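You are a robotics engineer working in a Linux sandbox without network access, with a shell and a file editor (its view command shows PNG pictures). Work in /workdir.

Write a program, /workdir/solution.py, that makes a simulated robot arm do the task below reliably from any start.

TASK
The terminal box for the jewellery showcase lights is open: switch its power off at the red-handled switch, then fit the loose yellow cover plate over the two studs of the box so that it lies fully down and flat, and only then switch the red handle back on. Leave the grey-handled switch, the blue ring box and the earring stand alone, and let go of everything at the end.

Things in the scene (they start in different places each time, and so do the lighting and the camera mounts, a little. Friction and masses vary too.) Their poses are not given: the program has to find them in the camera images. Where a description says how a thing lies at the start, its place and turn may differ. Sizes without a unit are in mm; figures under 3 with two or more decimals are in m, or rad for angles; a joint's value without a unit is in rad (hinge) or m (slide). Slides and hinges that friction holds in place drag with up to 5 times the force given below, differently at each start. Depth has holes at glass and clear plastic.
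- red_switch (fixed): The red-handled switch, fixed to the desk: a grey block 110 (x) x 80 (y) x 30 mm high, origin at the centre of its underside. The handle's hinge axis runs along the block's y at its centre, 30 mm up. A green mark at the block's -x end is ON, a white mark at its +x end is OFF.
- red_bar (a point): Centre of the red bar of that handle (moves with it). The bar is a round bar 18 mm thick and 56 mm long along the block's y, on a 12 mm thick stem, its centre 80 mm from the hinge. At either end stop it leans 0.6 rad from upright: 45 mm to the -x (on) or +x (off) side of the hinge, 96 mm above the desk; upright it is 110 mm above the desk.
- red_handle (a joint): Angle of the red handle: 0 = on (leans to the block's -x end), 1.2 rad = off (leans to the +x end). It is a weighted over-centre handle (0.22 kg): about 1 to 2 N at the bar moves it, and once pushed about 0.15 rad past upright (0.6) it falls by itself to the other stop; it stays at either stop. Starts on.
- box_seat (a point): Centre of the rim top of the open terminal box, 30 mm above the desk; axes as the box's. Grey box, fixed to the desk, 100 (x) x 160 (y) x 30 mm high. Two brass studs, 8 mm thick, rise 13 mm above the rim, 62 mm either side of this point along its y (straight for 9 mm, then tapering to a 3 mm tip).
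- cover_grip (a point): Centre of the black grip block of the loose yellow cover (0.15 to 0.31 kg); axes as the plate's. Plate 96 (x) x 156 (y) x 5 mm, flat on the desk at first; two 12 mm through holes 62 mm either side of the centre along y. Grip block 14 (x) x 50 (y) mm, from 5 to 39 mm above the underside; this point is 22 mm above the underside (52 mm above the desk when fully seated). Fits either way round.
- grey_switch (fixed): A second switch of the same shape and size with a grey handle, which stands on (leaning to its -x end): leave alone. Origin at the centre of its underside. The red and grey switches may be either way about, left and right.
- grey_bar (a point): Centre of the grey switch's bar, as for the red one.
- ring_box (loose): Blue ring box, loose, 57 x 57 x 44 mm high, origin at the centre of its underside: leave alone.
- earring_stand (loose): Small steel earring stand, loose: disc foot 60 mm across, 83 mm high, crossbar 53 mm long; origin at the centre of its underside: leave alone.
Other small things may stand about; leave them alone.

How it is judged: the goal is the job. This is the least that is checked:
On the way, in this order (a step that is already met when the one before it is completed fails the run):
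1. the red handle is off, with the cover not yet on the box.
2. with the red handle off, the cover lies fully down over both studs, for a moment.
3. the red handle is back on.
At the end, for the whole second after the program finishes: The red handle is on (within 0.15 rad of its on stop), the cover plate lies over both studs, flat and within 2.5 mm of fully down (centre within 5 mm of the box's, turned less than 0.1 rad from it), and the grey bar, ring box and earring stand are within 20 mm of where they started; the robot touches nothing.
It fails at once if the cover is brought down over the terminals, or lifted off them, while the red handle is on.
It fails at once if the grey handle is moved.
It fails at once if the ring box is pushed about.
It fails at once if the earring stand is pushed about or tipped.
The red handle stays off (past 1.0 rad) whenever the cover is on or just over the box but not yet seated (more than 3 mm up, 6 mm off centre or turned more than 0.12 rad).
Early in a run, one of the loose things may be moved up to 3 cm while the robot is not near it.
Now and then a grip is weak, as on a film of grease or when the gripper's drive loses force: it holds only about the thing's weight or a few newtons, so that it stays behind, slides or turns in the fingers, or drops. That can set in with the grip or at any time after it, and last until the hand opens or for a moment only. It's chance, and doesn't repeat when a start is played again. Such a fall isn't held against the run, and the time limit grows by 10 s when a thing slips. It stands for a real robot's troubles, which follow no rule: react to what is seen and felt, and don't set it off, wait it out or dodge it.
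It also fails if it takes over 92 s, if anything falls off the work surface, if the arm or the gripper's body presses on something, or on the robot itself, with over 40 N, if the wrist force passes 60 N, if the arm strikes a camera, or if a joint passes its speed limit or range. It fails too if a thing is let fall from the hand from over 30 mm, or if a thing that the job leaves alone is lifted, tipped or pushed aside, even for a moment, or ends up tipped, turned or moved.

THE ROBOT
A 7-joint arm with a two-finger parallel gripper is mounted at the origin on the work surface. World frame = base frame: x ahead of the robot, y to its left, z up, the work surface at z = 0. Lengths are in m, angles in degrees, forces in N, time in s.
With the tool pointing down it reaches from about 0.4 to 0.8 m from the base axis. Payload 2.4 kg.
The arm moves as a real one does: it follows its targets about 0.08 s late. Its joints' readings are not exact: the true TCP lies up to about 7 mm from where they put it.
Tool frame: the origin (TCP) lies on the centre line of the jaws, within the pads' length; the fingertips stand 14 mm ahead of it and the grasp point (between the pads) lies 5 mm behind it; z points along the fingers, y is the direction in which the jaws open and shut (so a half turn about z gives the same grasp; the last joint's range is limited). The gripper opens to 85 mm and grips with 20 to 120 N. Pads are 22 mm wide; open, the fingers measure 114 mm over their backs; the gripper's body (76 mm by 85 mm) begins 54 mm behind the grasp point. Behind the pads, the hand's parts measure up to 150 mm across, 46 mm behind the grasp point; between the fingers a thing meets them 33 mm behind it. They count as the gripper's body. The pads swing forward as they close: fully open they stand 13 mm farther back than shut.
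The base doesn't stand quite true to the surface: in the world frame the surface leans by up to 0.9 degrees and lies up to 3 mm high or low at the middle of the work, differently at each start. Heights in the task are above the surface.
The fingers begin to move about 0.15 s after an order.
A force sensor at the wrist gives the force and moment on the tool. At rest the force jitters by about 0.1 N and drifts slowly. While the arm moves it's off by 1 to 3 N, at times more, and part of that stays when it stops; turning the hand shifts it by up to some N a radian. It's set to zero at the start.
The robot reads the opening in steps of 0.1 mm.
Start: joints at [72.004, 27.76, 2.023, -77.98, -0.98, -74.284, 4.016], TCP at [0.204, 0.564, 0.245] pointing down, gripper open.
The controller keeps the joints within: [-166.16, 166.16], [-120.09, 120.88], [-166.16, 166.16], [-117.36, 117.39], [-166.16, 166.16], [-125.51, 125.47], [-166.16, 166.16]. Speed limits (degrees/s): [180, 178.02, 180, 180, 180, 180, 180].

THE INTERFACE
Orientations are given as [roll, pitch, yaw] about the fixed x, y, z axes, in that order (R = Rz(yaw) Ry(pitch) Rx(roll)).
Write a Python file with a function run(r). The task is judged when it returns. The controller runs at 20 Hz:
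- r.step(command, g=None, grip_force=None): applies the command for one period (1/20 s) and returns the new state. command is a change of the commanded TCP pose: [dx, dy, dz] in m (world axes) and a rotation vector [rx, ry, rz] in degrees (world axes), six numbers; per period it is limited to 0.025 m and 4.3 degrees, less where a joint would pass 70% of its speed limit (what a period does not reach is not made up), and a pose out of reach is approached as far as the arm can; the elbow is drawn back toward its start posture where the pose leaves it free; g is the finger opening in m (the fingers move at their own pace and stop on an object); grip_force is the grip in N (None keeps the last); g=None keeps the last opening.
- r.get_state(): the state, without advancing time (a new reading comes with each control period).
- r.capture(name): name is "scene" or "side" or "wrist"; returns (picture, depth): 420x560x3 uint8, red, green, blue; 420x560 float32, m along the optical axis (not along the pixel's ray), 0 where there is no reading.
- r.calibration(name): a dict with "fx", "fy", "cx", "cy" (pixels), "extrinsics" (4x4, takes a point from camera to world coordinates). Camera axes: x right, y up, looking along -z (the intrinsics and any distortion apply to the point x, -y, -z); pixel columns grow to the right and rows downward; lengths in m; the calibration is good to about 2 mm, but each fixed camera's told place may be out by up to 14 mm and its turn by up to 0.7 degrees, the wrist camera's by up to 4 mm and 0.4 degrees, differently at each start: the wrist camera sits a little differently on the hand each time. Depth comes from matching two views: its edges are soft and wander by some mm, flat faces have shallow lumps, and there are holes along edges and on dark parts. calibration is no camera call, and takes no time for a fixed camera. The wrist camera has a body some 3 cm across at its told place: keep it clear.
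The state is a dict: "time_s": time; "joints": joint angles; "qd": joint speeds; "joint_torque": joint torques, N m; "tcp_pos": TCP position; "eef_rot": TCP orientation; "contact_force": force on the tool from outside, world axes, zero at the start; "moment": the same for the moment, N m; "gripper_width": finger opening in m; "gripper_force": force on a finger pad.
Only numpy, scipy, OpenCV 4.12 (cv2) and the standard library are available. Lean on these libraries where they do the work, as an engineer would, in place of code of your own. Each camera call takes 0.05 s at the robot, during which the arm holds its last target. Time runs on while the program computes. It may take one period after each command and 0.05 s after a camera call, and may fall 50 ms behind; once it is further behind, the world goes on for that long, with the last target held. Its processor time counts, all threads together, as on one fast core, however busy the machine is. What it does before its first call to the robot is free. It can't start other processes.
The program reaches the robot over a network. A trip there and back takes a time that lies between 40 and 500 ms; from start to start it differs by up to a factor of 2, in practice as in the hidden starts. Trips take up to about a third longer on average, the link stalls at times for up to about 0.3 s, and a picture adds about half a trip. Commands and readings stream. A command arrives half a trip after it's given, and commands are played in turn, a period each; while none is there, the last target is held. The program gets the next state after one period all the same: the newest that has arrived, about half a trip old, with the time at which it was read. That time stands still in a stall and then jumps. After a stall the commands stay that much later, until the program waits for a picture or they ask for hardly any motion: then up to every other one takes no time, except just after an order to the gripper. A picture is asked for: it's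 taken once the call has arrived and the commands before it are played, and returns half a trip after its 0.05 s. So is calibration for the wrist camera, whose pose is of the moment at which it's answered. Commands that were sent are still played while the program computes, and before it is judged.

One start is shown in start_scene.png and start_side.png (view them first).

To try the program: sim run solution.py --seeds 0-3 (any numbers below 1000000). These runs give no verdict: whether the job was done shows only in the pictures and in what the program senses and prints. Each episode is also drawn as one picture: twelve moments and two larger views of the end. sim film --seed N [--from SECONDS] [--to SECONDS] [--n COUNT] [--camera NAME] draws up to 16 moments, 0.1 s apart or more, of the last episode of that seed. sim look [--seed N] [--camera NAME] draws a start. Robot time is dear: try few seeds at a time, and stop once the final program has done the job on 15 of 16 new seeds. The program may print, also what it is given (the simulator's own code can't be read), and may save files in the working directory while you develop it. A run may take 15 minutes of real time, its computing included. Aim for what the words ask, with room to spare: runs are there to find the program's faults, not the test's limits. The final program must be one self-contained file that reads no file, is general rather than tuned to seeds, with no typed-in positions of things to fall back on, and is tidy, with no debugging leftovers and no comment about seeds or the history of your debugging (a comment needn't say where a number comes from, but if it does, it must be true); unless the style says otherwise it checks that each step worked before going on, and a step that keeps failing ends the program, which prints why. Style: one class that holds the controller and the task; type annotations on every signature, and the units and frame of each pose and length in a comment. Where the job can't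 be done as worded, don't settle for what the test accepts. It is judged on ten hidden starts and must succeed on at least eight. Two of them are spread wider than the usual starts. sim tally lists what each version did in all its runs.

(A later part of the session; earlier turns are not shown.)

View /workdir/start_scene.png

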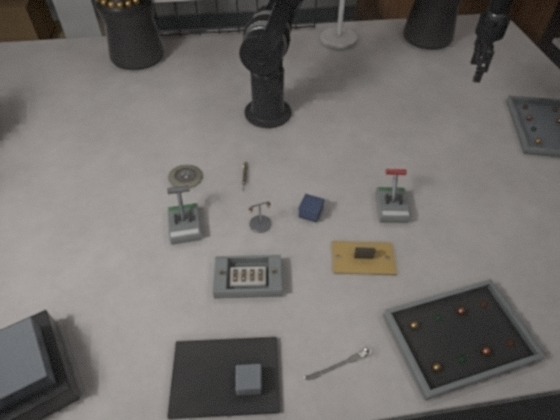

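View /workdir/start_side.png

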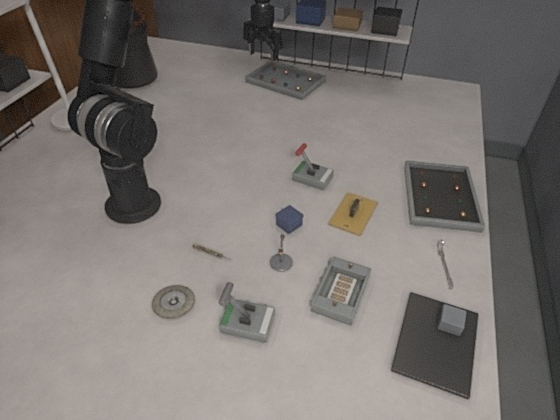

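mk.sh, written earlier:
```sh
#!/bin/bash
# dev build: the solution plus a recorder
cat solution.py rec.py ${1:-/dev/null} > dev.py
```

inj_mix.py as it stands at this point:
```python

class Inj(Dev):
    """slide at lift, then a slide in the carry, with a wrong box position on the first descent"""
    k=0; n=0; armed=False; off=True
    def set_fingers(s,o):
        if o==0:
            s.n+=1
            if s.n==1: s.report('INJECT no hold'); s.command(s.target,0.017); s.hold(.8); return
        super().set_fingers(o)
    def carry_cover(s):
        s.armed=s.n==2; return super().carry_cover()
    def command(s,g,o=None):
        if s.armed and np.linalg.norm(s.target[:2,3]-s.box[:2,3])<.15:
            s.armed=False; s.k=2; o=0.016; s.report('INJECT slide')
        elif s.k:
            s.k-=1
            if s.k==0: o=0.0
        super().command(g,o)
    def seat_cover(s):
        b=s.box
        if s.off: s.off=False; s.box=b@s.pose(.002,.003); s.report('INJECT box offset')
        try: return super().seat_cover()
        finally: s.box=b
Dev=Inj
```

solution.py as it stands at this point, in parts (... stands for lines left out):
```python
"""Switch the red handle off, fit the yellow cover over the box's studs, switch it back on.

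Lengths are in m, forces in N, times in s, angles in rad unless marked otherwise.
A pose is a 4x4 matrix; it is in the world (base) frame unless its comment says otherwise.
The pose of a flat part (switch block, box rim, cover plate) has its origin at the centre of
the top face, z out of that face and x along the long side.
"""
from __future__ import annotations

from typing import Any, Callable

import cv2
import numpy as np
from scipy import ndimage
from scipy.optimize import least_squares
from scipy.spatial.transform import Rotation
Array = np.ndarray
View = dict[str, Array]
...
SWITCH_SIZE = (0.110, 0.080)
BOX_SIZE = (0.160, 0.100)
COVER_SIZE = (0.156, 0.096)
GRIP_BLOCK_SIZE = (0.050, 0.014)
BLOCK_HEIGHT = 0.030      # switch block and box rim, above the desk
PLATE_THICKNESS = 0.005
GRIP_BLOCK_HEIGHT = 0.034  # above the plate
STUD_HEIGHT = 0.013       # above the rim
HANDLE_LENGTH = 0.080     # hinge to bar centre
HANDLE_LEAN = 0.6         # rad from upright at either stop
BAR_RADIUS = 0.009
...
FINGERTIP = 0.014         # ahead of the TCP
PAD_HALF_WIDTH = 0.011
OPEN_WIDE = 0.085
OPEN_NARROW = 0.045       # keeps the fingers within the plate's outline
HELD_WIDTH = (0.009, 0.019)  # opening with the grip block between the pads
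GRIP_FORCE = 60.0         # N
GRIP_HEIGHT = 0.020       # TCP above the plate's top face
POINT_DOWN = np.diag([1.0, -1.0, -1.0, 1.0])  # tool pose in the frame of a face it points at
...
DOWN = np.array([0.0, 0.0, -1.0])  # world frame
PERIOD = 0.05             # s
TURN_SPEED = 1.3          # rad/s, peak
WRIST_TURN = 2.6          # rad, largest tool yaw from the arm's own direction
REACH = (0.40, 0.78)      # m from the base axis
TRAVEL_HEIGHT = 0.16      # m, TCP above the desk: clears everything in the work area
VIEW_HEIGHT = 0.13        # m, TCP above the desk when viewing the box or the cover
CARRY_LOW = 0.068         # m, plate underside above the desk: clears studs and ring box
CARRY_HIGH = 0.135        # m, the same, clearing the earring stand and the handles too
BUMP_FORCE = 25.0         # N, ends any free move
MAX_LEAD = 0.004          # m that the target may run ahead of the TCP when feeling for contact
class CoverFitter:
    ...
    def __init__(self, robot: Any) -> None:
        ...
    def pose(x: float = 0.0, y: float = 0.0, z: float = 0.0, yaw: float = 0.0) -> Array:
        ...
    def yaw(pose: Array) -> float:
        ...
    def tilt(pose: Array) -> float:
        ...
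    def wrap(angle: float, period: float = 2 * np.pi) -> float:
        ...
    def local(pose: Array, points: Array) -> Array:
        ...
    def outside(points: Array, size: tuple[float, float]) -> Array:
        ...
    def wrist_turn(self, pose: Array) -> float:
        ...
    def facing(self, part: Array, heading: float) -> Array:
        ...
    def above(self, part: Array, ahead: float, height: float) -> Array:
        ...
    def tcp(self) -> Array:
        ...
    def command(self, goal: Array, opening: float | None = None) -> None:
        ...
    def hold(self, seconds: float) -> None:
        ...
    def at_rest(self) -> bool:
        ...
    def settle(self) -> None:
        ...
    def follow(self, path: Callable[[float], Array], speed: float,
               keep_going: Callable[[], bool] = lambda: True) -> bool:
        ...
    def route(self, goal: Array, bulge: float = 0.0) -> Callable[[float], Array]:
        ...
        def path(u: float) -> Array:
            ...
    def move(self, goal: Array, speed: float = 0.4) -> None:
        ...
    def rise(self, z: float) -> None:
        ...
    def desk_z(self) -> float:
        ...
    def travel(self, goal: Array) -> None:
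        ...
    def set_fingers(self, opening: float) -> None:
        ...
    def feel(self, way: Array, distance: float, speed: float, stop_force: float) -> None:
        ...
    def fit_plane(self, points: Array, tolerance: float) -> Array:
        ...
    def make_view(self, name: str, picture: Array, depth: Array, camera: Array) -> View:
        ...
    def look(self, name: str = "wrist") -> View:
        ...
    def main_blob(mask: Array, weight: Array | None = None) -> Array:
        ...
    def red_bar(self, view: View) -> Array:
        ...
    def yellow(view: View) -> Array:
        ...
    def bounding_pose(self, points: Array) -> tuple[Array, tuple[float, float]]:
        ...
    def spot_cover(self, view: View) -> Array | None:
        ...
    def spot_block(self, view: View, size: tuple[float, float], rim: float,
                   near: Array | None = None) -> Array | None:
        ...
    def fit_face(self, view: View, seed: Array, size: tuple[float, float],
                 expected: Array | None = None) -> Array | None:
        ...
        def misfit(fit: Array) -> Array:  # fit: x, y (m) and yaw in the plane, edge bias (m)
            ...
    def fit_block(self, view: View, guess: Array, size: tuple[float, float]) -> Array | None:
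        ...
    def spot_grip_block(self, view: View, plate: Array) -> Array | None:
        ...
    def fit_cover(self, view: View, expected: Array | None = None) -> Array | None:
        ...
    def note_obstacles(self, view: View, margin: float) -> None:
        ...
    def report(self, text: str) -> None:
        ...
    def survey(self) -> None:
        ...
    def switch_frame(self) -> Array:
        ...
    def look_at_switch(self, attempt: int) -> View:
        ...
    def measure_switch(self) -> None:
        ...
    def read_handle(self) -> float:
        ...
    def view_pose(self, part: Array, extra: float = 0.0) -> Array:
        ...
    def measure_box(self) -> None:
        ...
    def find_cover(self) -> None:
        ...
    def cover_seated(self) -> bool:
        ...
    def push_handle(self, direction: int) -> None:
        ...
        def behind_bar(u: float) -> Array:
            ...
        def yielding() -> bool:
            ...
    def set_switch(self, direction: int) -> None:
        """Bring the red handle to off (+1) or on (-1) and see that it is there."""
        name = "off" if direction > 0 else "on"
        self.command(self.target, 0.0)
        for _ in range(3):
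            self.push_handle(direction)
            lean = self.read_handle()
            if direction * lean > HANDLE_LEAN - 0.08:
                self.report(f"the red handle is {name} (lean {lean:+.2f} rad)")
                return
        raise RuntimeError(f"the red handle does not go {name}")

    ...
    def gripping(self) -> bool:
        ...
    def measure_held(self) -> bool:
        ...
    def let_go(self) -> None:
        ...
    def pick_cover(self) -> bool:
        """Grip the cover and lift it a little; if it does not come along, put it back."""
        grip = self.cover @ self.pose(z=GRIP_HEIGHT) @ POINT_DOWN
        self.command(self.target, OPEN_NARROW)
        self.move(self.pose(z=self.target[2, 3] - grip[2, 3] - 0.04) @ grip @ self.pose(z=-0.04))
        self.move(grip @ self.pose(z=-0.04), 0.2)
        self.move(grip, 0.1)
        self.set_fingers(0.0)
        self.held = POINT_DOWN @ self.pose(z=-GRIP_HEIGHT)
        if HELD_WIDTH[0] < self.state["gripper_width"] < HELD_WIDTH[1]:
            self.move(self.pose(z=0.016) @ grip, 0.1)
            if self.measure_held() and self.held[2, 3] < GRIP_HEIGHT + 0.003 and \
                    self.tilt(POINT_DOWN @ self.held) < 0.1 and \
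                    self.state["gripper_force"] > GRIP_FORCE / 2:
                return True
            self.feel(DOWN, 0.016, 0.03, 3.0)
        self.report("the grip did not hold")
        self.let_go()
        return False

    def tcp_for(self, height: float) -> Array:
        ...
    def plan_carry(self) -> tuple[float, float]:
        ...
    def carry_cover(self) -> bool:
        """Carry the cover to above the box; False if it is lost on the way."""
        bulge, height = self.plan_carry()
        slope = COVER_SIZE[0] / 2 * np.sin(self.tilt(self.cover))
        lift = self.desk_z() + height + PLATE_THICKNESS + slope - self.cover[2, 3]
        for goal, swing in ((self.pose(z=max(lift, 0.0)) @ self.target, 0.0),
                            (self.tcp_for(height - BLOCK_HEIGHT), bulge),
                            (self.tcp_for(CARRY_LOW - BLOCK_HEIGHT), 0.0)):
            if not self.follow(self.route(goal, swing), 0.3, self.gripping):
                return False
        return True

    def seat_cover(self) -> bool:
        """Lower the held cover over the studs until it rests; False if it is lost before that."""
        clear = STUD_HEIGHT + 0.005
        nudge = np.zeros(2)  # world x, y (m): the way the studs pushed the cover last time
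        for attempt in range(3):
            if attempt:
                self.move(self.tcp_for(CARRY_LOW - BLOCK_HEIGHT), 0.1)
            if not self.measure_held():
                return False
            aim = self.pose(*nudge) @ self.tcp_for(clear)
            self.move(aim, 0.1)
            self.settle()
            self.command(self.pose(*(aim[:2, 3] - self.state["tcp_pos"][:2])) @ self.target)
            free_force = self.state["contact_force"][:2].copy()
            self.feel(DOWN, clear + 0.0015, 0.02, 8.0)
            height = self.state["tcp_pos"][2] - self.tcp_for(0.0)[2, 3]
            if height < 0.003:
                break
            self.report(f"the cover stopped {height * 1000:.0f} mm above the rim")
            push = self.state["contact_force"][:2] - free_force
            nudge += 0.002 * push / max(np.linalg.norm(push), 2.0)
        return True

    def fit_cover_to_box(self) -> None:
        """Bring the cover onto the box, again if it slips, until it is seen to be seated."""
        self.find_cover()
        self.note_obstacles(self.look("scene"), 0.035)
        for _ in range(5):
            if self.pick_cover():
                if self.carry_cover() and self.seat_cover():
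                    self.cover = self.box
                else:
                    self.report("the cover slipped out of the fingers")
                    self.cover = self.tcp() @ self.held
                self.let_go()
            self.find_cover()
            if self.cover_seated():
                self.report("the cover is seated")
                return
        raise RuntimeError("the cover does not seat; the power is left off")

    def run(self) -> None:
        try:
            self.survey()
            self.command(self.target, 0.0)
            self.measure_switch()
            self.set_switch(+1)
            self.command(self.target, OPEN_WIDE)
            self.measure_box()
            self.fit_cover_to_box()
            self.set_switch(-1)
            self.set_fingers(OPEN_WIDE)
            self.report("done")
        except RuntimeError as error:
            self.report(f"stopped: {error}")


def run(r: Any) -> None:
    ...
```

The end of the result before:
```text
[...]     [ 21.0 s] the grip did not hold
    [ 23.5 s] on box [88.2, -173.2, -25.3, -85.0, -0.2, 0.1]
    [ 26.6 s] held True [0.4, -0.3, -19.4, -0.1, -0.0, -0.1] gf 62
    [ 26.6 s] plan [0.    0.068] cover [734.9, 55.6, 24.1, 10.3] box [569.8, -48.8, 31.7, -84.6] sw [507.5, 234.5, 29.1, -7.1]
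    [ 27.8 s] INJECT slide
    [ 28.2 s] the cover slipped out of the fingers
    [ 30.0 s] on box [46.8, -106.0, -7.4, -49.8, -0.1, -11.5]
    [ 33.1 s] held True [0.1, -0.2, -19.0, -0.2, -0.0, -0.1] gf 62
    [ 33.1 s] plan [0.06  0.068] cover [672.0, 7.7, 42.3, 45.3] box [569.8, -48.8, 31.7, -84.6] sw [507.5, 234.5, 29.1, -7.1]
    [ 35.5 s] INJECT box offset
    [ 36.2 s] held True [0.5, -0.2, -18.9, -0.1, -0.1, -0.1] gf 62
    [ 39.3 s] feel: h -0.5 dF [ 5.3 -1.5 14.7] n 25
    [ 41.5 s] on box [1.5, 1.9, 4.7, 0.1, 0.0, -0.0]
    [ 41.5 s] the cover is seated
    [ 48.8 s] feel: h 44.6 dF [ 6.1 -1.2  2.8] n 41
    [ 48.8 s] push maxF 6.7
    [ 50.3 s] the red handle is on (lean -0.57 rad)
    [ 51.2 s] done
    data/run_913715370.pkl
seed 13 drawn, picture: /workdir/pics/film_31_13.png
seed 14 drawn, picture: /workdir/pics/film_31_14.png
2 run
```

```bash
cd /workdir; cat > inj_lag.py <<'E'

class Lag:
    def __init__(s,r): s.r=r; s.q=[(np.zeros(6),None,None)]*4; s.st=[r.get_state()]*5
    def get_state(s): return s.st[0]
    def calibration(s,n): return s.r.calibration(n)
    def step(s,c,g=None,f=None):
        s.q.append((c,g,f)); s.st=s.st[1:]+[s.r.step(*s.q.pop(0))]; return s.st[0]
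    def capture(s,n):
        for _ in range(4): s.step(np.zeros(6))
        o=s.r.capture(n); s.st[-1]=s.r.get_state()
        for _ in range(8): s.step(np.zeros(6))
        return o
class Inj(Dev):
    off=True
    def __init__(s,r): super().__init__(Lag(r))
    def seat_cover(s):
        b=s.box
        if s.off: s.off=False; s.box=b@s.pose(.003,.007); s.report('INJECT box offset')
        try: return super().seat_cover()
        finally: s.box=b
Dev=Inj
E
./mk.sh inj_lag.py; sim run dev.py --seeds 15
```

```text
seed 15: ran (64.56 s, 0.17 s of it while the program computed)
  peaks (forces smoothed over 0.04 s; joint_speed as a share of its limit): {'wrist_N': 11.97, 'joint_speed': 0.56}
  printed:
    [ 17.1 s] feel: h 60.8 dF [-2.7  2.2  5.8] n 97
    [ 17.1 s] push maxF 8.9
    [ 19.3 s] the red handle is off (lean +0.59 rad)
    [ 33.0 s] held True [1.6, 4.1, -20.6, -0.1, 0.0, -0.1] gf 61
    [ 33.0 s] plan [0.    0.068] cover [625.8, 1.7, 21.7, -86.4] box [659.0, 177.2, 32.0, -87.7] sw [540.6, -250.6, 27.2, 0.1]
    [ 34.8 s] INJECT box offset
    [ 35.8 s] held True [1.7, 4.1, -20.6, -0.0, 0.0, -0.1] gf 61
    [ 39.0 s] feel: h 13.0 dF [-2.2 -0.  11.1] n 41
    [ 39.0 s] the cover stopped 13 mm above the rim
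    [ 40.5 s] held True [1.6, 4.1, -20.6, -0.1, 0.0, -0.1] gf 61
    [ 42.8 s] feel: h 13.0 dF [-1.   0.4  8. ] n 29
    [ 42.8 s] the cover stopped 13 mm above the rim
    [ 44.3 s] held True [1.6, 4.0, -20.6, -0.1, 0.0, -0.0] gf 61
    [ 47.3 s] feel: h 12.6 dF [-2.4 -0.1 13.5] n 41
    [ 47.3 s] the cover stopped 13 mm above the rim
    [ 50.3 s] on box [0.1, -0.2, 5.1, -0.4, 0.0, 0.1]
    [ 50.3 s] the cover is seated
    [ 59.8 s] feel: h 39.0 dF [5.1 0.3 2.5] n 91
    [ 59.8 s] push maxF 7.4
    [ 61.8 s] the red handle is on (lean -0.58 rad)
    [ 63.0 s] done
    data/run_692981180.pkl
seed 15 drawn, picture: /workdir/pics/film_32_15.png
1 run
```

```bash
cd /workdir; python3 - <<'E'
s=open('/workdir/solution.py').read()
a=s.index("    def seat_cover"); b=s.index("    def fit_cover_to_box")
s=s[:a]+'''    def seat_cover(self) -> bool:
        """Lower the held cover over the studs until it rests; False if it is lost before that."""
        clear = STUD_HEIGHT + 0.005  # m above the rim
        for attempt in range(2):
            if attempt:
                self.move(self.tcp_for(CARRY_LOW - BLOCK_HEIGHT), 0.1)
            if not self.measure_held():
                return False
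            self.move(self.tcp_for(clear), 0.1)
            self.settle()
            servo_error = self.target[:2, 3] - self.state["tcp_pos"][:2]  # world x, y (m)
            self.command(self.pose(*servo_error) @ self.target)
            self.feel(DOWN, clear + 0.0015, 0.02, 8.0)
            height = self.state["tcp_pos"][2] - self.tcp_for(0.0)[2, 3]  # m above the rim
            if height < 0.003:
                break
            self.report(f"the cover stopped {height * 1000:.0f} mm above the rim")
        return True

'''+s[b:]
s=s.replace('''                self.report("the cover is seated")
''','''                offset = 1000 * (self.local(self.box, self.cover[:3, 3]) - [0, 0, PLATE_THICKNESS])
                self.report(f"the cover is seated (off by {np.round(offset, 1)} mm)")
''')
s=s.replace("fit_cover_to_box","mount_cover")
s=s.replace('''    def run(self) -> None:
        try:''','''    def run(self) -> None:
        """Do the whole job, or print why it stopped."""
        try:''')
s=s.replace('''            self.command(self.target, 0.0)
            self.measure_switch()''','''            self.command(self.target, 0.0)  # the fingers shut on the way to the switch
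            self.measure_switch()''')
s=s.replace("""the top face, z out of that face and x along the long side.
""","""the top face, z out of that face and x along the long side. A view's "height" is measured
from the desk; speeds are in m/s.
""")
s=s.replace('''        grip = self.cover @ self.pose(z=GRIP_HEIGHT) @ POINT_DOWN
        self.command(self.target, OPEN_NARROW)
        self.move(self.pose(z=self.target[2, 3] - grip[2, 3] - 0.04) @ grip @ self.pose(z=-0.04))
        self.move(grip @ self.pose(z=-0.04), 0.2)
''','''        grip = self.cover @ self.pose(z=GRIP_HEIGHT) @ POINT_DOWN  # TCP pose, world frame
        approach = grip @ self.pose(z=-0.04)                       # the same, 0.04 m back
        self.command(self.target, OPEN_NARROW)
        self.move(self.pose(z=max(self.target[2, 3] - approach[2, 3], 0.0)) @ approach)
        self.move(approach, 0.2)
''')
s=s.replace('''        slope = COVER_SIZE[0] / 2 * np.sin(self.tilt(self.cover))
        lift = self.desk_z() + height + PLATE_THICKNESS + slope - self.cover[2, 3]
''','''        dip = COVER_SIZE[0] / 2 * np.sin(self.tilt(self.cover))  # m, of a tilted cover's low end
        lift = self.desk_z() + height + PLATE_THICKNESS + dip - self.cover[2, 3]  # m, world z
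''')
open('/workdir/solution.py','w').write(s)
E
cat solution.py; awk 'length>105' solution.py
```

```bash
cd /workdir; sim run solution.py --seeds 100-107
```

```text
"""Switch the red handle off, fit the yellow cover over the box's studs, switch it back on.

Lengths are in m, forces in N, times in s, angles in rad unless marked otherwise.
A pose is a 4x4 matrix; it is in the world (base) frame unless its comment says otherwise.
The pose of a flat part (switch block, box rim, cover plate) has its origin at the centre of
the top face, z out of that face and x along the long side. A view's "height" is measured
from the desk; speeds are in m/s.
"""
from __future__ import annotations

from typing import Any, Callable

import cv2
import numpy as np
from scipy import ndimage
from scipy.optimize import least_squares
from scipy.spatial.transform import Rotation

Array = np.ndarray
View = dict[str, Array]

# Parts, in their own frames (m).
SWITCH_SIZE = (0.110, 0.080)
BOX_SIZE = (0.160, 0.100)
COVER_SIZE = (0.156, 0.096)
GRIP_BLOCK_SIZE = (0.050, 0.014)
BLOCK_HEIGHT = 0.030      # switch block and box rim, above the desk
PLATE_THICKNESS = 0.005
GRIP_BLOCK_HEIGHT = 0.034  # above the plate
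STUD_HEIGHT = 0.013       # above the rim
HANDLE_LENGTH = 0.080     # hinge to bar centre
HANDLE_LEAN = 0.6         # rad from upright at either stop
BAR_RADIUS = 0.009

# Hand, in the tool frame (m).
FINGERTIP = 0.014         # ahead of the TCP
PAD_HALF_WIDTH = 0.011
OPEN_WIDE = 0.085
OPEN_NARROW = 0.045       # keeps the fingers within the plate's outline
HELD_WIDTH = (0.009, 0.019)  # opening with the grip block between the pads
GRIP_FORCE = 60.0         # N
GRIP_HEIGHT = 0.020       # TCP above the plate's top face
POINT_DOWN = np.diag([1.0, -1.0, -1.0, 1.0])  # tool pose in the frame of a face it points at

# Motion.
DOWN = np.array([0.0, 0.0, -1.0])  # world frame
PERIOD = 0.05             # s
TURN_SPEED = 1.3          # rad/s, peak
WRIST_TURN = 2.6          # rad, largest tool yaw from the arm's own direction
REACH = (0.40, 0.78)      # m from the base axis
TRAVEL_HEIGHT = 0.16      # m, TCP above the desk: clears everything in the work area
VIEW_HEIGHT = 0.13        # m, TCP above the desk when viewing the box or the cover
CARRY_LOW = 0.068         # m, plate underside above the desk: clears studs and ring box
CARRY_HIGH = 0.135        # m, the same, clearing the earring stand and the handles too
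BUMP_FORCE = 25.0         # N, ends any free move
MAX_LEAD = 0.004          # m that the target may run ahead of the TCP when feeling for contact


class CoverFitter:
    """Arm controller, perception and task sequence."""

    def __init__(self, robot: Any) -> None:
        self.robot = robot
        self.state = robot.get_state()
        self.target = self.tcp()  # commanded TCP pose, world frame
        self.lenses = {name: robot.calibration(name) for name in ("scene", "side", "wrist")}
        # Wrist camera pose in the tool frame.
        self.mount = np.linalg.inv(self.target) @ self.lenses["wrist"]["extrinsics"]
        self.rng = np.random.default_rng(0)
        self.switch = np.eye(4)   # red switch, world frame, x toward its OFF end
        self.box = np.eye(4)      # box rim, world frame, x as the tool's x when fitting
        self.cover = np.eye(4)    # cover as last seen, world frame
        self.held = np.eye(4)     # cover in the tool frame while it is gripped
        self.obstacles = np.empty((0, 3))  # world x, y and height above the desk (m)

    # ------------------------------------------------------------------ geometry

    @staticmethod
    def pose(x: float = 0.0, y: float = 0.0, z: float = 0.0, yaw: float = 0.0) -> Array:
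        """Pose with a shift (m) and a turn about z (rad), in the frame it is multiplied onto."""
        cos, sin = np.cos(yaw), np.sin(yaw)
        return np.array([[cos, -sin, 0, x], [sin, cos, 0, y], [0, 0, 1, z], [0, 0, 0, 1.0]])

    @staticmethod
    def yaw(pose: Array) -> float:
        """Heading of a pose's x axis in its parent frame (rad)."""
        return float(np.arctan2(pose[1, 0], pose[0, 0]))

    @staticmethod
    def tilt(pose: Array) -> float:
        """Angle between a pose's z axis and its parent frame's (rad)."""
        return float(np.arccos(np.clip(pose[2, 2], -1.0, 1.0)))

    @staticmethod
    def wrap(angle: float, period: float = 2 * np.pi) -> float:
        """The angle (rad) brought within half a period of zero."""
        return (angle + period / 2) % period - period / 2

    @staticmethod
    def local(pose: Array, points: Array) -> Array:
        """World points (m) in the frame of a pose."""
        return (points - pose[:3, 3]) @ pose[:3, :3]

    @staticmethod
    def outside(points: Array, size: tuple[float, float]) -> Array:
        """How far (m) points in a part's frame lie outside its rectangle; negative inside."""
        return np.maximum(np.abs(points[..., 0]) - size[0] / 2, np.abs(points[..., 1]) - size[1] / 2)

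    def wrist_turn(self, pose: Array) -> float:
        """Heading of a world pose, measured from the direction from the base to it (rad)."""
        return self.wrap(self.yaw(pose) - np.arctan2(pose[1, 3], pose[0, 3]))

    def facing(self, part: Array, heading: float) -> Array:
        """A part's world pose or its half turn: nearer the heading (rad), if the wrist allows."""
        return min((part, part @ self.pose(yaw=np.pi)), key=lambda option: (
            abs(self.wrist_turn(option)) > WRIST_TURN, abs(self.wrap(self.yaw(option) - heading))))

    def above(self, part: Array, ahead: float, height: float) -> Array:
        """Upright TCP pose (world) `ahead` m along a part's x and `height` m above its origin."""
        return self.pose(*part[:3, 3], self.yaw(part)) @ self.pose(ahead, 0, height) @ POINT_DOWN

    # ------------------------------------------------------------------ motion

    def tcp(self) -> Array:
        """TCP pose as last read, world frame."""
        pose = self.pose(*self.state["tcp_pos"])
        pose[:3, :3] = Rotation.from_euler("xyz", self.state["eef_rot"], degrees=True).as_matrix()
        return pose

    def command(self, goal: Array, opening: float | None = None) -> None:
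        """One control period toward a TCP pose (world), with an optional finger opening (m)."""
        turn = Rotation.from_matrix(goal[:3, :3] @ self.target[:3, :3].T).as_rotvec(degrees=True)
        change = np.r_[goal[:3, 3] - self.target[:3, 3], turn]
        self.state = self.robot.step(change, opening, GRIP_FORCE)
        self.target = goal.copy()

    def hold(self, seconds: float) -> None:
        for _ in range(round(seconds / PERIOD)):
            self.command(self.target)

    def at_rest(self) -> bool:
        """Whether the last reading shows the arm standing still at its target."""
        error = np.linalg.norm(self.state["tcp_pos"] - self.target[:3, 3])
        return bool(error < 0.004 and np.abs(self.state["qd"]).max() < 1.5)

    def settle(self) -> None:
        """Wait for the arm to arrive; make up any part of the way that the controller dropped."""
        for _ in range(3):
            for _ in range(30):
                self.hold(PERIOD)
                if self.at_rest():
                    return
            goal, self.target = self.target, self.tcp()
            self.move(goal, 0.1)
        raise RuntimeError(f"the arm cannot reach {np.round(self.target[:3, 3], 3)}")

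    def follow(self, path: Callable[[float], Array], speed: float,
               keep_going: Callable[[], bool] = lambda: True) -> bool:
        """Run smoothly along TCP poses path(0..1) (world) at a peak speed (m/s).

        Returns False if keep_going ended the move early.
        """
        samples = np.array([path(u) for u in np.linspace(0, 1, 11)])
        shifts = np.linalg.norm(np.diff(samples[:, :3, 3], axis=0), axis=1)
        turns = Rotation.from_matrix(samples[1:, :3, :3] @ samples[:-1, :3, :3].swapaxes(1, 2))
        pace = 10 * max(shifts.max() / speed, turns.magnitude().max() / TURN_SPEED)
        duration = max(pace * np.pi / 2, 2.2 * np.sqrt(shifts.sum()), 0.2)
        start_force = self.state["contact_force"].copy()
        for phase in np.linspace(0, np.pi, int(duration / PERIOD) + 2)[1:]:
            self.command(path((1 - np.cos(phase)) / 2))
            force = self.state["contact_force"]
            if np.linalg.norm(force) > np.linalg.norm(start_force) + BUMP_FORCE:
                self.command(self.tcp())
                raise RuntimeError("the hand bumped into something")
            if not keep_going():
                return False
        return True

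    def route(self, goal: Array, bulge: float = 0.0) -> Callable[[float], Array]:
        """Path from the target to a TCP pose (world) round the base, swung out by `bulge` m."""
        ends = []
        for end in (self.target, goal):
            x, y, z = end[:3, 3]
            lean = Rotation.from_matrix((self.pose(yaw=-self.yaw(end)) @ end @ POINT_DOWN)[:3, :3])
            ends.append(np.r_[np.hypot(x, y), np.arctan2(y, x), z, self.wrist_turn(end),
                              lean.as_rotvec()])

        def path(u: float) -> Array:
            radius, bearing, z, turn, *lean = (1 - u) * ends[0] + u * ends[1]
            radius += bulge * np.sin(np.pi * u)
            pose = self.pose(radius * np.cos(bearing), radius * np.sin(bearing), z, bearing + turn)
            pose[:3, :3] = pose[:3, :3] @ Rotation.from_rotvec(lean).as_matrix()
            return pose @ POINT_DOWN

        return path

    def move(self, goal: Array, speed: float = 0.4) -> None:
        """Move to a TCP pose (world) at a peak speed (m/s)."""
        self.follow(self.route(goal), speed)

    def rise(self, z: float) -> None:
        """Move straight up, if need be, until the TCP is at world height z (m)."""
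        if self.target[2, 3] < z - 0.002:
            self.move(self.pose(z=z - self.target[2, 3]) @ self.target, 0.3)

    def desk_z(self) -> float:
        """World height of the desk at the box (m)."""
        return float(self.box[2, 3]) - BLOCK_HEIGHT

    def travel(self, goal: Array) -> None:
        """Take the empty hand to a TCP pose (world), over the top of everything."""
        if np.linalg.norm(goal[:2, 3] - self.target[:2, 3]) < 0.04 and \
                min(goal[2, 3], self.target[2, 3]) > self.desk_z() + 0.12:
            self.move(goal)
            return
        safe_z = self.desk_z() + TRAVEL_HEIGHT
        self.rise(safe_z)
        self.move(self.pose(z=max(safe_z - goal[2, 3], 0.0)) @ goal, 0.5)
        if goal[2, 3] < safe_z:
            self.move(goal)

    def set_fingers(self, opening: float) -> None:
        """Order a finger opening (m) and wait until the fingers have reached it or gripped."""
        self.command(self.target, opening)
        widths = []
        for _ in range(50):
            self.hold(PERIOD)
            widths.append(self.state["gripper_width"])
            gripped = opening == 0 and widths[-1] < HELD_WIDTH[1] and \
                len(widths) > 4 and np.ptp(widths[-5:]) < 0.0003
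            if gripped or abs(widths[-1] - opening) < 0.003:
                return
        if opening > 0:
            raise RuntimeError("the fingers do not open")

    def feel(self, way: Array, distance: float, speed: float, stop_force: float) -> None:
        """Advance up to `distance` m along a world direction, until pushed back by `stop_force` N.

        The target never leads the last reading by much, which bounds the force whatever
        the link's delay is.
        """
        self.settle()
        start, first, ordered = self.target, self.state, 0.0
        for _ in range(200):
            made = (self.state["tcp_pos"] - first["tcp_pos"]) @ way
            if (first["contact_force"] - self.state["contact_force"]) @ way > stop_force:
                self.command(self.pose(*(made * way)) @ start)
                return
            if ordered == distance and made > distance - 0.002 and self.at_rest():
                return
            ordered = min(ordered + speed * PERIOD, made + MAX_LEAD, distance)
            self.command(self.pose(*(ordered * way)) @ start)

    # ------------------------------------------------------------------ perception

    def fit_plane(self, points: Array, tolerance: float) -> Array:
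        """World pose, z upward, of the plane that most points (world, m) lie on."""
        points = points[::len(points) // 3000 + 1].astype(float)
        a, b, c = points[self.rng.integers(len(points), size=(3, 60))]
        normals = np.cross(b - a, c - a)
        lengths = np.linalg.norm(normals, axis=1)
        normals /= lengths[:, None] + 1e-12
        near = np.abs(points @ normals.T - (a * normals).sum(axis=1)) < tolerance
        inliers = near[:, np.argmax(near.sum(axis=0) * (lengths > 1e-8))]
        for _ in range(3):
            centre = points[inliers].mean(axis=0)
            normal = np.linalg.eigh(np.cov(points[inliers].T))[1][:, 0]
            inliers = np.abs((points - centre) @ normal) < tolerance
        plane = self.pose(*centre)
        upward = normal if normal[2] > 0 else -normal
        plane[:3, :3] = Rotation.align_vectors(upward, [0, 0, 1])[0].as_matrix()
        return plane

    def make_view(self, name: str, picture: Array, depth: Array, camera: Array) -> View:
        """Per pixel: colour, world point (m), ray, and height above the desk (m).

        `camera` is the camera's pose in the world frame.
        """
        lens = self.lenses[name]
        valid = depth > 0
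        nearest = ndimage.distance_transform_edt(~valid, return_distances=False, return_indices=True)
        depth = cv2.medianBlur(depth[tuple(nearest)], 3)
        rows, columns = np.indices(depth.shape)
        rays = np.dstack([(columns - lens["cx"]) / lens["fx"], (lens["cy"] - rows) / lens["fy"],
                          -np.ones(depth.shape)]) @ camera[:3, :3].T
        points = camera[:3, 3] + rays * depth[..., None]
        radius = np.hypot(points[..., 0], points[..., 1])
        work = (radius > 0.25) & (radius < 0.92) & (points[..., 0] > 0.1)
        low = work & valid & (np.abs(points[..., 2]) < 0.05)
        if low.sum() < 1000:
            raise RuntimeError(f"the {name} camera does not see the desk")
        desk = self.fit_plane(points[low], 0.0015 if name == "wrist" else 0.005)
        return {"hsv": cv2.cvtColor(picture, cv2.COLOR_RGB2HSV), "points": points, "rays": rays,
                "eye": camera[:3, 3], "height": self.local(desk, points)[..., 2], "work": work,
                "valid": valid}

    def look(self, name: str = "wrist") -> View:
        """Take a picture; for the wrist camera, one during which the arm stood still."""
        if name != "wrist":
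            return self.make_view(name, *self.robot.capture(name), self.lenses[name]["extrinsics"])
        self.hold(0.3)
        for _ in range(3):
            picture, depth = self.robot.capture(name)
            self.state = self.robot.get_state()
            if self.at_rest():
                break
            self.settle()
        return self.make_view(name, picture, depth, self.tcp() @ self.mount)

    @staticmethod
< truncated lines 311-449 >
...ected)

    def note_obstacles(self, view: View, margin: float) -> None:
        """Remember what stands on the desk more than `margin` m from the box and the cover."""
        arm = ndimage.maximum_filter(view["height"], 11) > 0.118
        raised = (view["height"] > 0.018) & view["work"] & ~arm
        found = np.c_[view["points"][raised][:, :2], view["height"][raised]]
        for part, size in ((self.box, BOX_SIZE), (self.cover, COVER_SIZE)):
            level = self.pose(*part[:3, 3], self.yaw(part))
            found = found[self.outside(self.local(level, found), size) > margin]
        self.obstacles = np.unique(np.round(np.r_[self.obstacles, found], 2), axis=0)

    # ------------------------------------------------------------------ finding things

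    def report(self, text: str) -> None:
        print(f"[{self.state['time_s']:5.1f} s] {text}")

    def survey(self) -> None:
        """Get rough poses of the red switch, the box and the cover from the fixed cameras."""
        switch = box = cover = None
        for name in ("scene", "side"):
            view = self.look(name)
            bar_points = self.red_bar(view)
            if switch is None and len(bar_points) > 10:
                bar = np.median(bar_points, axis=0)
                switch = self.spot_block(view, SWITCH_SIZE, 0.04, bar)
                if switch is not None and self.local(switch, bar)[0] > 0:  # the handle starts on
                    switch = switch @ self.pose(yaw=np.pi)
            box = self.spot_block(view, BOX_SIZE, 0.012) if box is None else box
            cover = self.spot_cover(view) if cover is None else cover
            if switch is not None and box is not None and cover is not None:
                self.switch = switch
                self.cover = self.facing(cover, np.arctan2(cover[1, 3], cover[0, 3]))
                self.box = self.facing(box, self.yaw(self.cover))
                self.note_obstacles(view, 0.025)
                return
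        parts = {"red switch": switch, "terminal box": box, "cover": cover}
        raise RuntimeError("cannot find the " + ", ".join(k for k in parts if parts[k] is None))

    def switch_frame(self) -> Array:
        """The red switch's world pose or its half turn, whichever suits the wrist."""
        return self.facing(self.switch, np.arctan2(self.switch[1, 3], self.switch[0, 3]))

    def look_at_switch(self, attempt: int) -> View:
        """View the red switch from above, from higher at each further attempt."""
        self.travel(self.above(self.switch_frame(), -0.04, 0.15 + 0.03 * attempt))
        view = self.look()
        self.note_obstacles(view, 0.035)
        return view

    def measure_switch(self) -> None:
        """Refine the red switch's pose, before its handle is touched."""
        for attempt in range(3):
            found = self.fit_block(self.look_at_switch(attempt), self.switch, SWITCH_SIZE)
            if found is not None:
                self.switch = found
                return
        raise RuntimeError("the wrist camera cannot make out the red switch")

    def read_handle(self) -> float:
        """The red handle's lean from upright (rad, positive toward off)."""
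        for attempt in range(3):
            bar_points = self.red_bar(self.look_at_switch(attempt))
            if len(bar_points) > 200:
                x, _, z = np.median(self.local(self.switch, bar_points), axis=0)
                return float(np.arctan2(x, z - 0.8 * BAR_RADIUS))  # the top of the bar is seen
        raise RuntimeError("the wrist camera cannot make out the red handle")

    def view_pose(self, part: Array, extra: float = 0.0) -> Array:
        """TCP pose (world) for viewing the box or the cover, `extra` m higher than usual."""
        return self.above(part, -0.015, self.desk_z() + VIEW_HEIGHT + extra - part[2, 3])

    def measure_box(self) -> None:
        """Measure the box with the hand turned as it will be for fitting.

        The errors of the joints and of the camera mount are then the same for the box as for
        the cover in the hand, and cancel.
        """
        for attempt in range(4):
            guess = self.box
            self.travel(self.view_pose(guess, 0.06 * (attempt % 2)))
            view = self.look()
            found = self.fit_block(view, guess, BOX_SIZE)
            if found is None:
                continue
            self.box = found
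            self.note_obstacles(view, 0.035)
            if attempt % 2 == 0 and np.linalg.norm(found[:2, 3] - guess[:2, 3]) < 0.035:
                return
        raise RuntimeError("the wrist camera cannot make out the terminal box")

    def find_cover(self) -> None:
        """Measure the loose cover, starting where it was last seen and widening the search."""
        for attempt in range(4):
            guess = self.facing(self.cover, self.yaw(self.box))
            self.travel(self.view_pose(guess, 0.06 * (attempt % 2)))
            view = self.look()
            found = self.fit_cover(view)
            if found is not None:
                self.cover = self.facing(found, self.yaw(self.box))
                self.note_obstacles(view, 0.012)
                return
            rough = self.spot_cover(view)
            for name in ("scene", "side"):
                rough = self.spot_cover(self.look(name)) if rough is None else rough
            self.cover = self.cover if rough is None else rough
        raise RuntimeError("cannot make out the cover")

    def cover_seated(self) -> bool:
        """Whether the cover, as last seen, lies fully down over both studs."""
        on_box = np.linalg.inv(self.box) @ self.cover
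        return bool(np.linalg.norm(on_box[:2, 3]) < 0.0045 and self.tilt(on_box) < 0.025
                    and abs(on_box[2, 3] - PLATE_THICKNESS) < 0.002
                    and abs(self.wrap(self.yaw(on_box), np.pi)) < 0.06)

    # ------------------------------------------------------------------ the switch

    def push_handle(self, direction: int) -> None:
        """Push the bar over with shut fingers, toward off (+1) or on (-1).

        The fingers start well below the bar's axis and rise faster than the bar does, so that
        friction lifts the handle; dragging it down along its stem would lock it.
        """
        frame = self.switch_frame()
        way = direction * np.sign(frame[:3, 0] @ self.switch[:3, 0])

        def behind_bar(u: float) -> Array:
            # TCP pose (world) from just short of the bar (u = 0) to well past upright (u = 1).
            gap = np.interp(u, [0.0, 0.15], [0.008, 0.0])
            lean = np.interp(u, [0.15, 1.0], [-HANDLE_LEAN, 0.3])
            overlap = np.interp(lean, [-HANDLE_LEAN, -0.2], [0.019, 0.011]) + gap
            ahead = HANDLE_LENGTH * np.sin(lean) - BAR_RADIUS - PAD_HALF_WIDTH - gap
            height = HANDLE_LENGTH * np.cos(lean) - overlap + FINGERTIP
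            return frame @ self.pose(way * ahead, 0, height) @ POINT_DOWN

        self.travel(behind_bar(0.0))
        free_force = self.state["contact_force"].copy()

        def yielding() -> bool:
            return bool(np.linalg.norm(self.state["contact_force"] - free_force) < 10.0)

        if self.follow(behind_bar, 0.08, yielding):
            # A stiff hinge does not let the handle fall by itself, so press it home.
            self.feel(frame[:3, :3] @ [way * np.cos(0.45), 0, -np.sin(0.45)], 0.027, 0.025, 5.0)
        else:
            self.report("the handle resists")
            self.move(behind_bar(0.0), 0.1)

    def set_switch(self, direction: int) -> None:
        """Bring the red handle to off (+1) or on (-1) and see that it is there."""
        name = "off" if direction > 0 else "on"
        self.command(self.target, 0.0)
        for _ in range(3):
            self.push_handle(direction)
            lean = self.read_handle()
            if direction * lean > HANDLE_LEAN - 0.08:
                self.report(f"the red handle is {name} (lean {lean:+.2f} rad)")
                return
        raise RuntimeError(f"the red handle does not go {name}")

    # ------------------------------------------------------------------ the cover

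    def gripping(self) -> bool:
        """False once the fingers have shut on nothing."""
        return bool(self.state["gripper_width"] > HELD_WIDTH[0])

    def measure_held(self) -> bool:
        """Update the cover's pose in the hand; False if the camera shows it is no longer there."""
        view = self.look()
        found = self.fit_cover(view, self.tcp() @ self.held)
        if found is not None:
            self.cover, self.held = found, np.linalg.inv(self.tcp()) @ found
            return self.gripping() and self.held[2, 3] < FINGERTIP + GRIP_BLOCK_HEIGHT
        plate = self.local(self.tcp(), view["points"][self.yellow(view)])
        return self.gripping() and (plate[:, 2] < FINGERTIP + GRIP_BLOCK_HEIGHT).sum() > 5000

    def let_go(self) -> None:
        """Open the hand, which must not be holding the cover up, and draw it off upward."""
        self.set_fingers(OPEN_NARROW)
        self.move(self.target @ self.pose(z=-0.04), 0.2)
        self.command(self.target, OPEN_WIDE)
        self.rise(self.desk_z() + VIEW_HEIGHT)

    def pick_cover(self) -> bool:
        """Grip the cover and lift it a little; if it does not come along, put it back."""
        grip = self.cover @ self.pose(z=GRIP_HEIGHT) @ POINT_DOWN  # TCP pose, world frame
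        approach = grip @ self.pose(z=-0.04)                       # the same, 0.04 m back
        self.command(self.target, OPEN_NARROW)
        self.move(self.pose(z=max(self.target[2, 3] - approach[2, 3], 0.0)) @ approach)
        self.move(approach, 0.2)
        self.move(grip, 0.1)
        self.set_fingers(0.0)
        self.held = POINT_DOWN @ self.pose(z=-GRIP_HEIGHT)
        if HELD_WIDTH[0] < self.state["gripper_width"] < HELD_WIDTH[1]:
            self.move(self.pose(z=0.016) @ grip, 0.1)
            if self.measure_held() and self.held[2, 3] < GRIP_HEIGHT + 0.003 and \
                    self.tilt(POINT_DOWN @ self.held) < 0.1 and \
                    self.state["gripper_force"] > GRIP_FORCE / 2:
                return True
            self.feel(DOWN, 0.016, 0.03, 3.0)
        self.report("the grip did not hold")
        self.let_go()
        return False

    def tcp_for(self, height: float) -> Array:
        """TCP pose (world) that puts the held cover's underside `height` m straight over the rim."""
        return self.box @ self.pose(z=height + PLATE_THICKNESS) @ np.linalg.inv(self.held)

    def plan_carry(self) -> tuple[float, float]:
        """Bulge (m) of the path that passes over the least, and the height (m) it needs."""
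        options = []
        for bulge in np.arange(-0.09, 0.16, 0.03):
            path = self.route(self.tcp_for(0.0), bulge)
            poses = [path(u) for u in np.linspace(0, 1, 17)]
            radii = np.array([np.hypot(*pose[:2, 3]) for pose in poses])
            if radii.min() < min(REACH[0], radii[0], radii[-1]) - 0.005 or \
                    radii.max() > max(REACH[1], radii[0], radii[-1]) + 0.005:
                continue
            plates = [self.pose(*(pose @ self.held)[:3, 3], self.yaw(pose)) for pose in poses]
            gaps = np.array([self.outside(self.local(plate, self.obstacles), COVER_SIZE)
                             for plate in plates])
            tall = self.obstacles[:, 2] > 0.055
            crowding = sum(np.maximum(0.05 - gaps[:, which].min(axis=1, initial=1.0), 0).mean()
                           for which in (self.obstacles[:, 2] > 0.035, self.obstacles[:, 2] > 0))
            blocked = gaps[:, tall].min(initial=1.0) < 0.025
            options.append((crowding + 0.02 * blocked + 0.05 * abs(bulge), bulge,
                            CARRY_HIGH if blocked else CARRY_LOW))
        return min(options)[1:]

    def carry_cover(self) -> bool:
        """Carry the cover to above the box; False if it is lost on the way."""
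        bulge, height = self.plan_carry()
        dip = COVER_SIZE[0] / 2 * np.sin(self.tilt(self.cover))  # m, of a tilted cover's low end
        lift = self.desk_z() + height + PLATE_THICKNESS + dip - self.cover[2, 3]  # m, world z
        for goal, swing in ((self.pose(z=max(lift, 0.0)) @ self.target, 0.0),
                            (self.tcp_for(height - BLOCK_HEIGHT), bulge),
                            (self.tcp_for(CARRY_LOW - BLOCK_HEIGHT), 0.0)):
            if not self.follow(self.route(goal, swing), 0.3, self.gripping):
                return False
        return True

    def seat_cover(self) -> bool:
        """Lower the held cover over the studs until it rests; False if it is lost before that."""
        clear = STUD_HEIGHT + 0.005  # m above the rim
        for attempt in range(2):
            if attempt:
                self.move(self.tcp_for(CARRY_LOW - BLOCK_HEIGHT), 0.1)
            if not self.measure_held():
                return False
            self.move(self.tcp_for(clear), 0.1)
            self.settle()
            servo_error = self.target[:2, 3] - self.state["tcp_pos"][:2]  # world x, y (m)
            self.command(self.pose(*servo_error) @ self.target)
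            self.feel(DOWN, clear + 0.0015, 0.02, 8.0)
            height = self.state["tcp_pos"][2] - self.tcp_for(0.0)[2, 3]  # m above the rim
            if height < 0.003:
                break
            self.report(f"the cover stopped {height * 1000:.0f} mm above the rim")
        return True

    def mount_cover(self) -> None:
        """Bring the cover onto the box, again if it slips, until it is seen to be seated."""
        self.find_cover()
        self.note_obstacles(self.look("scene"), 0.035)
        for _ in range(5):
            if self.pick_cover():
                if self.carry_cover() and self.seat_cover():
                    self.cover = self.box
                else:
                    self.report("the cover slipped out of the fingers")
                    self.cover = self.tcp() @ self.held
                self.let_go()
            self.find_cover()
            if self.cover_seated():
                offset = 1000 * (self.local(self.box, self.cover[:3, 3]) - [0, 0, PLATE_THICKNESS])
                self.report(f"the cover is seated (off by {np.round(offset, 1)} mm)")
                return
        raise RuntimeError("the cover does not seat; the power is left off")

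    def run(self) -> None:
        """Do the whole job, or print why it stopped."""
        try:
            self.survey()
            self.command(self.target, 0.0)  # the fingers shut on the way to the switch
            self.measure_switch()
            self.set_switch(+1)
            self.command(self.target, OPEN_WIDE)
            self.measure_box()
            self.mount_cover()
            self.set_switch(-1)
            self.set_fingers(OPEN_WIDE)
            self.report("done")
        except RuntimeError as error:
            self.report(f"stopped: {error}")


def run(r: Any) -> None:
    CoverFitter(r).run()
```

```text
seed 100: ran (42.45 s, 0.52 s of it while the program computed)
  peaks (forces smoothed over 0.04 s; joint_speed as a share of its limit): {'wrist_N': 16.27, 'joint_speed': 0.46}
  printed:
    [ 11.2 s] the red handle is off (lean +0.59 rad)
    [ 30.6 s] the cover is seated (off by [ 0.6 -0.1 -0. ] mm)
    [ 40.1 s] the red handle is on (lean -0.57 rad)
    [ 41.0 s] done
seed 101: ran (38.61 s, 0.64 s of it while the program computed)
  peaks (forces smoothed over 0.04 s; joint_speed as a share of its limit): {'wrist_N': 9.96, 'joint_speed': 0.29}
  printed:
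    [ 10.3 s] the red handle is off (lean +0.60 rad)
    [ 26.2 s] the cover is seated (off by [-0.9 -0.3  0.2] mm)
    [ 36.4 s] the red handle is on (lean -0.58 rad)
    [ 37.3 s] done
seed 102: ran (37.31 s, 0.63 s of it while the program computed)
  peaks (forces smoothed over 0.04 s; joint_speed as a share of its limit): {'wrist_N': 13.75, 'joint_speed': 0.6}
  printed:
    [ 10.5 s] the red handle is off (lean +0.60 rad)
    [ 27.3 s] the cover is seated (off by [ 0.  -0.1  0.2] mm)
    [ 35.2 s] the red handle is on (lean -0.57 rad)
    [ 36.0 s] done
seed 103: ran (42.39 s, 0.66 s of it while the program computed)
  peaks (forces smoothed over 0.04 s; joint_speed as a share of its limit): {'wrist_N': 20.18, 'joint_speed': 0.29}
  printed:
    [ 10.6 s] the red handle is off (lean +0.59 rad)
    [ 30.0 s] the cover is seated (off by [ 0.4 -0.3  0.1] mm)
    [ 40.2 s] the red handle is on (lean -0.57 rad)
    [ 41.0 s] done
seed 104: ran (36.98 s, 0.54 s of it while the program computed)
  peaks (forces smoothed over 0.04 s; joint_speed as a share of its limit): {'wrist_N': 8.89, 'joint_speed': 0.49}
  printed:
    [ 11.1 s] the red handle is off (lean +0.60 rad)
    [ 27.9 s] the cover is seated (off by [ 0.6 -0.4  0.1] mm)
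    [ 34.8 s] the red handle is on (lean -0.57 rad)
    [ 35.6 s] done
seed 105: ran (37.49 s, 0.64 s of it while the program computed)
  peaks (forces smoothed over 0.04 s; joint_speed as a share of its limit): {'wrist_N': 18.17, 'joint_speed': 0.52}
  printed:
    [ 11.4 s] the red handle is off (lean +0.60 rad)
    [ 27.0 s] the cover is seated (off by [-0.9  0.3 -0.1] mm)
    [ 35.3 s] the red handle is on (lean -0.57 rad)
    [ 36.1 s] done
seed 106: ran (42.92 s, 0.57 s of it while the program computed)
  peaks (forces smoothed over 0.04 s; joint_speed as a share of its limit): {'wrist_N': 20.09, 'joint_speed': 0.49}
  printed:
    [ 11.4 s] the red handle is off (lean +0.60 rad)
    [ 31.7 s] the cover is seated (off by [ 0.5  0.4 -0.2] mm)
    [ 40.7 s] the red handle is on (lean -0.57 rad)
    [ 41.6 s] done
seed 107: ran (41.83 s, 0.38 s of it while the program computed)
  peaks (forces smoothed over 0.04 s; joint_speed as a share of its limit): {'wrist_N': 14.42, 'joint_speed': 0.46}
  printed:
    [ 11.2 s] the red handle is off (lean +0.60 rad)
    [ 29.5 s] the cover is seated (off by [-0.2  0.2  0.1] mm)
    [ 39.7 s] the red handle is on (lean -0.58 rad)
    [ 40.5 s] done
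seed 100 drawn, picture: /workdir/pics/film_40_100.png
seed 101 drawn, picture: /workdir/pics/film_40_101.png
seed 102 drawn, picture: /workdir/pics/film_40_102.png
seed 103 drawn, picture: /workdir/pics/film_40_103.png
seed 104 drawn, picture: /workdir/pics/film_40_104.png
seed 105 drawn, picture: /workdir/pics/film_40_105.png
seed 106 drawn, picture: /workdir/pics/film_40_106.png
seed 107 drawn, picture: /workdir/pics/film_40_107.png
8 run
```

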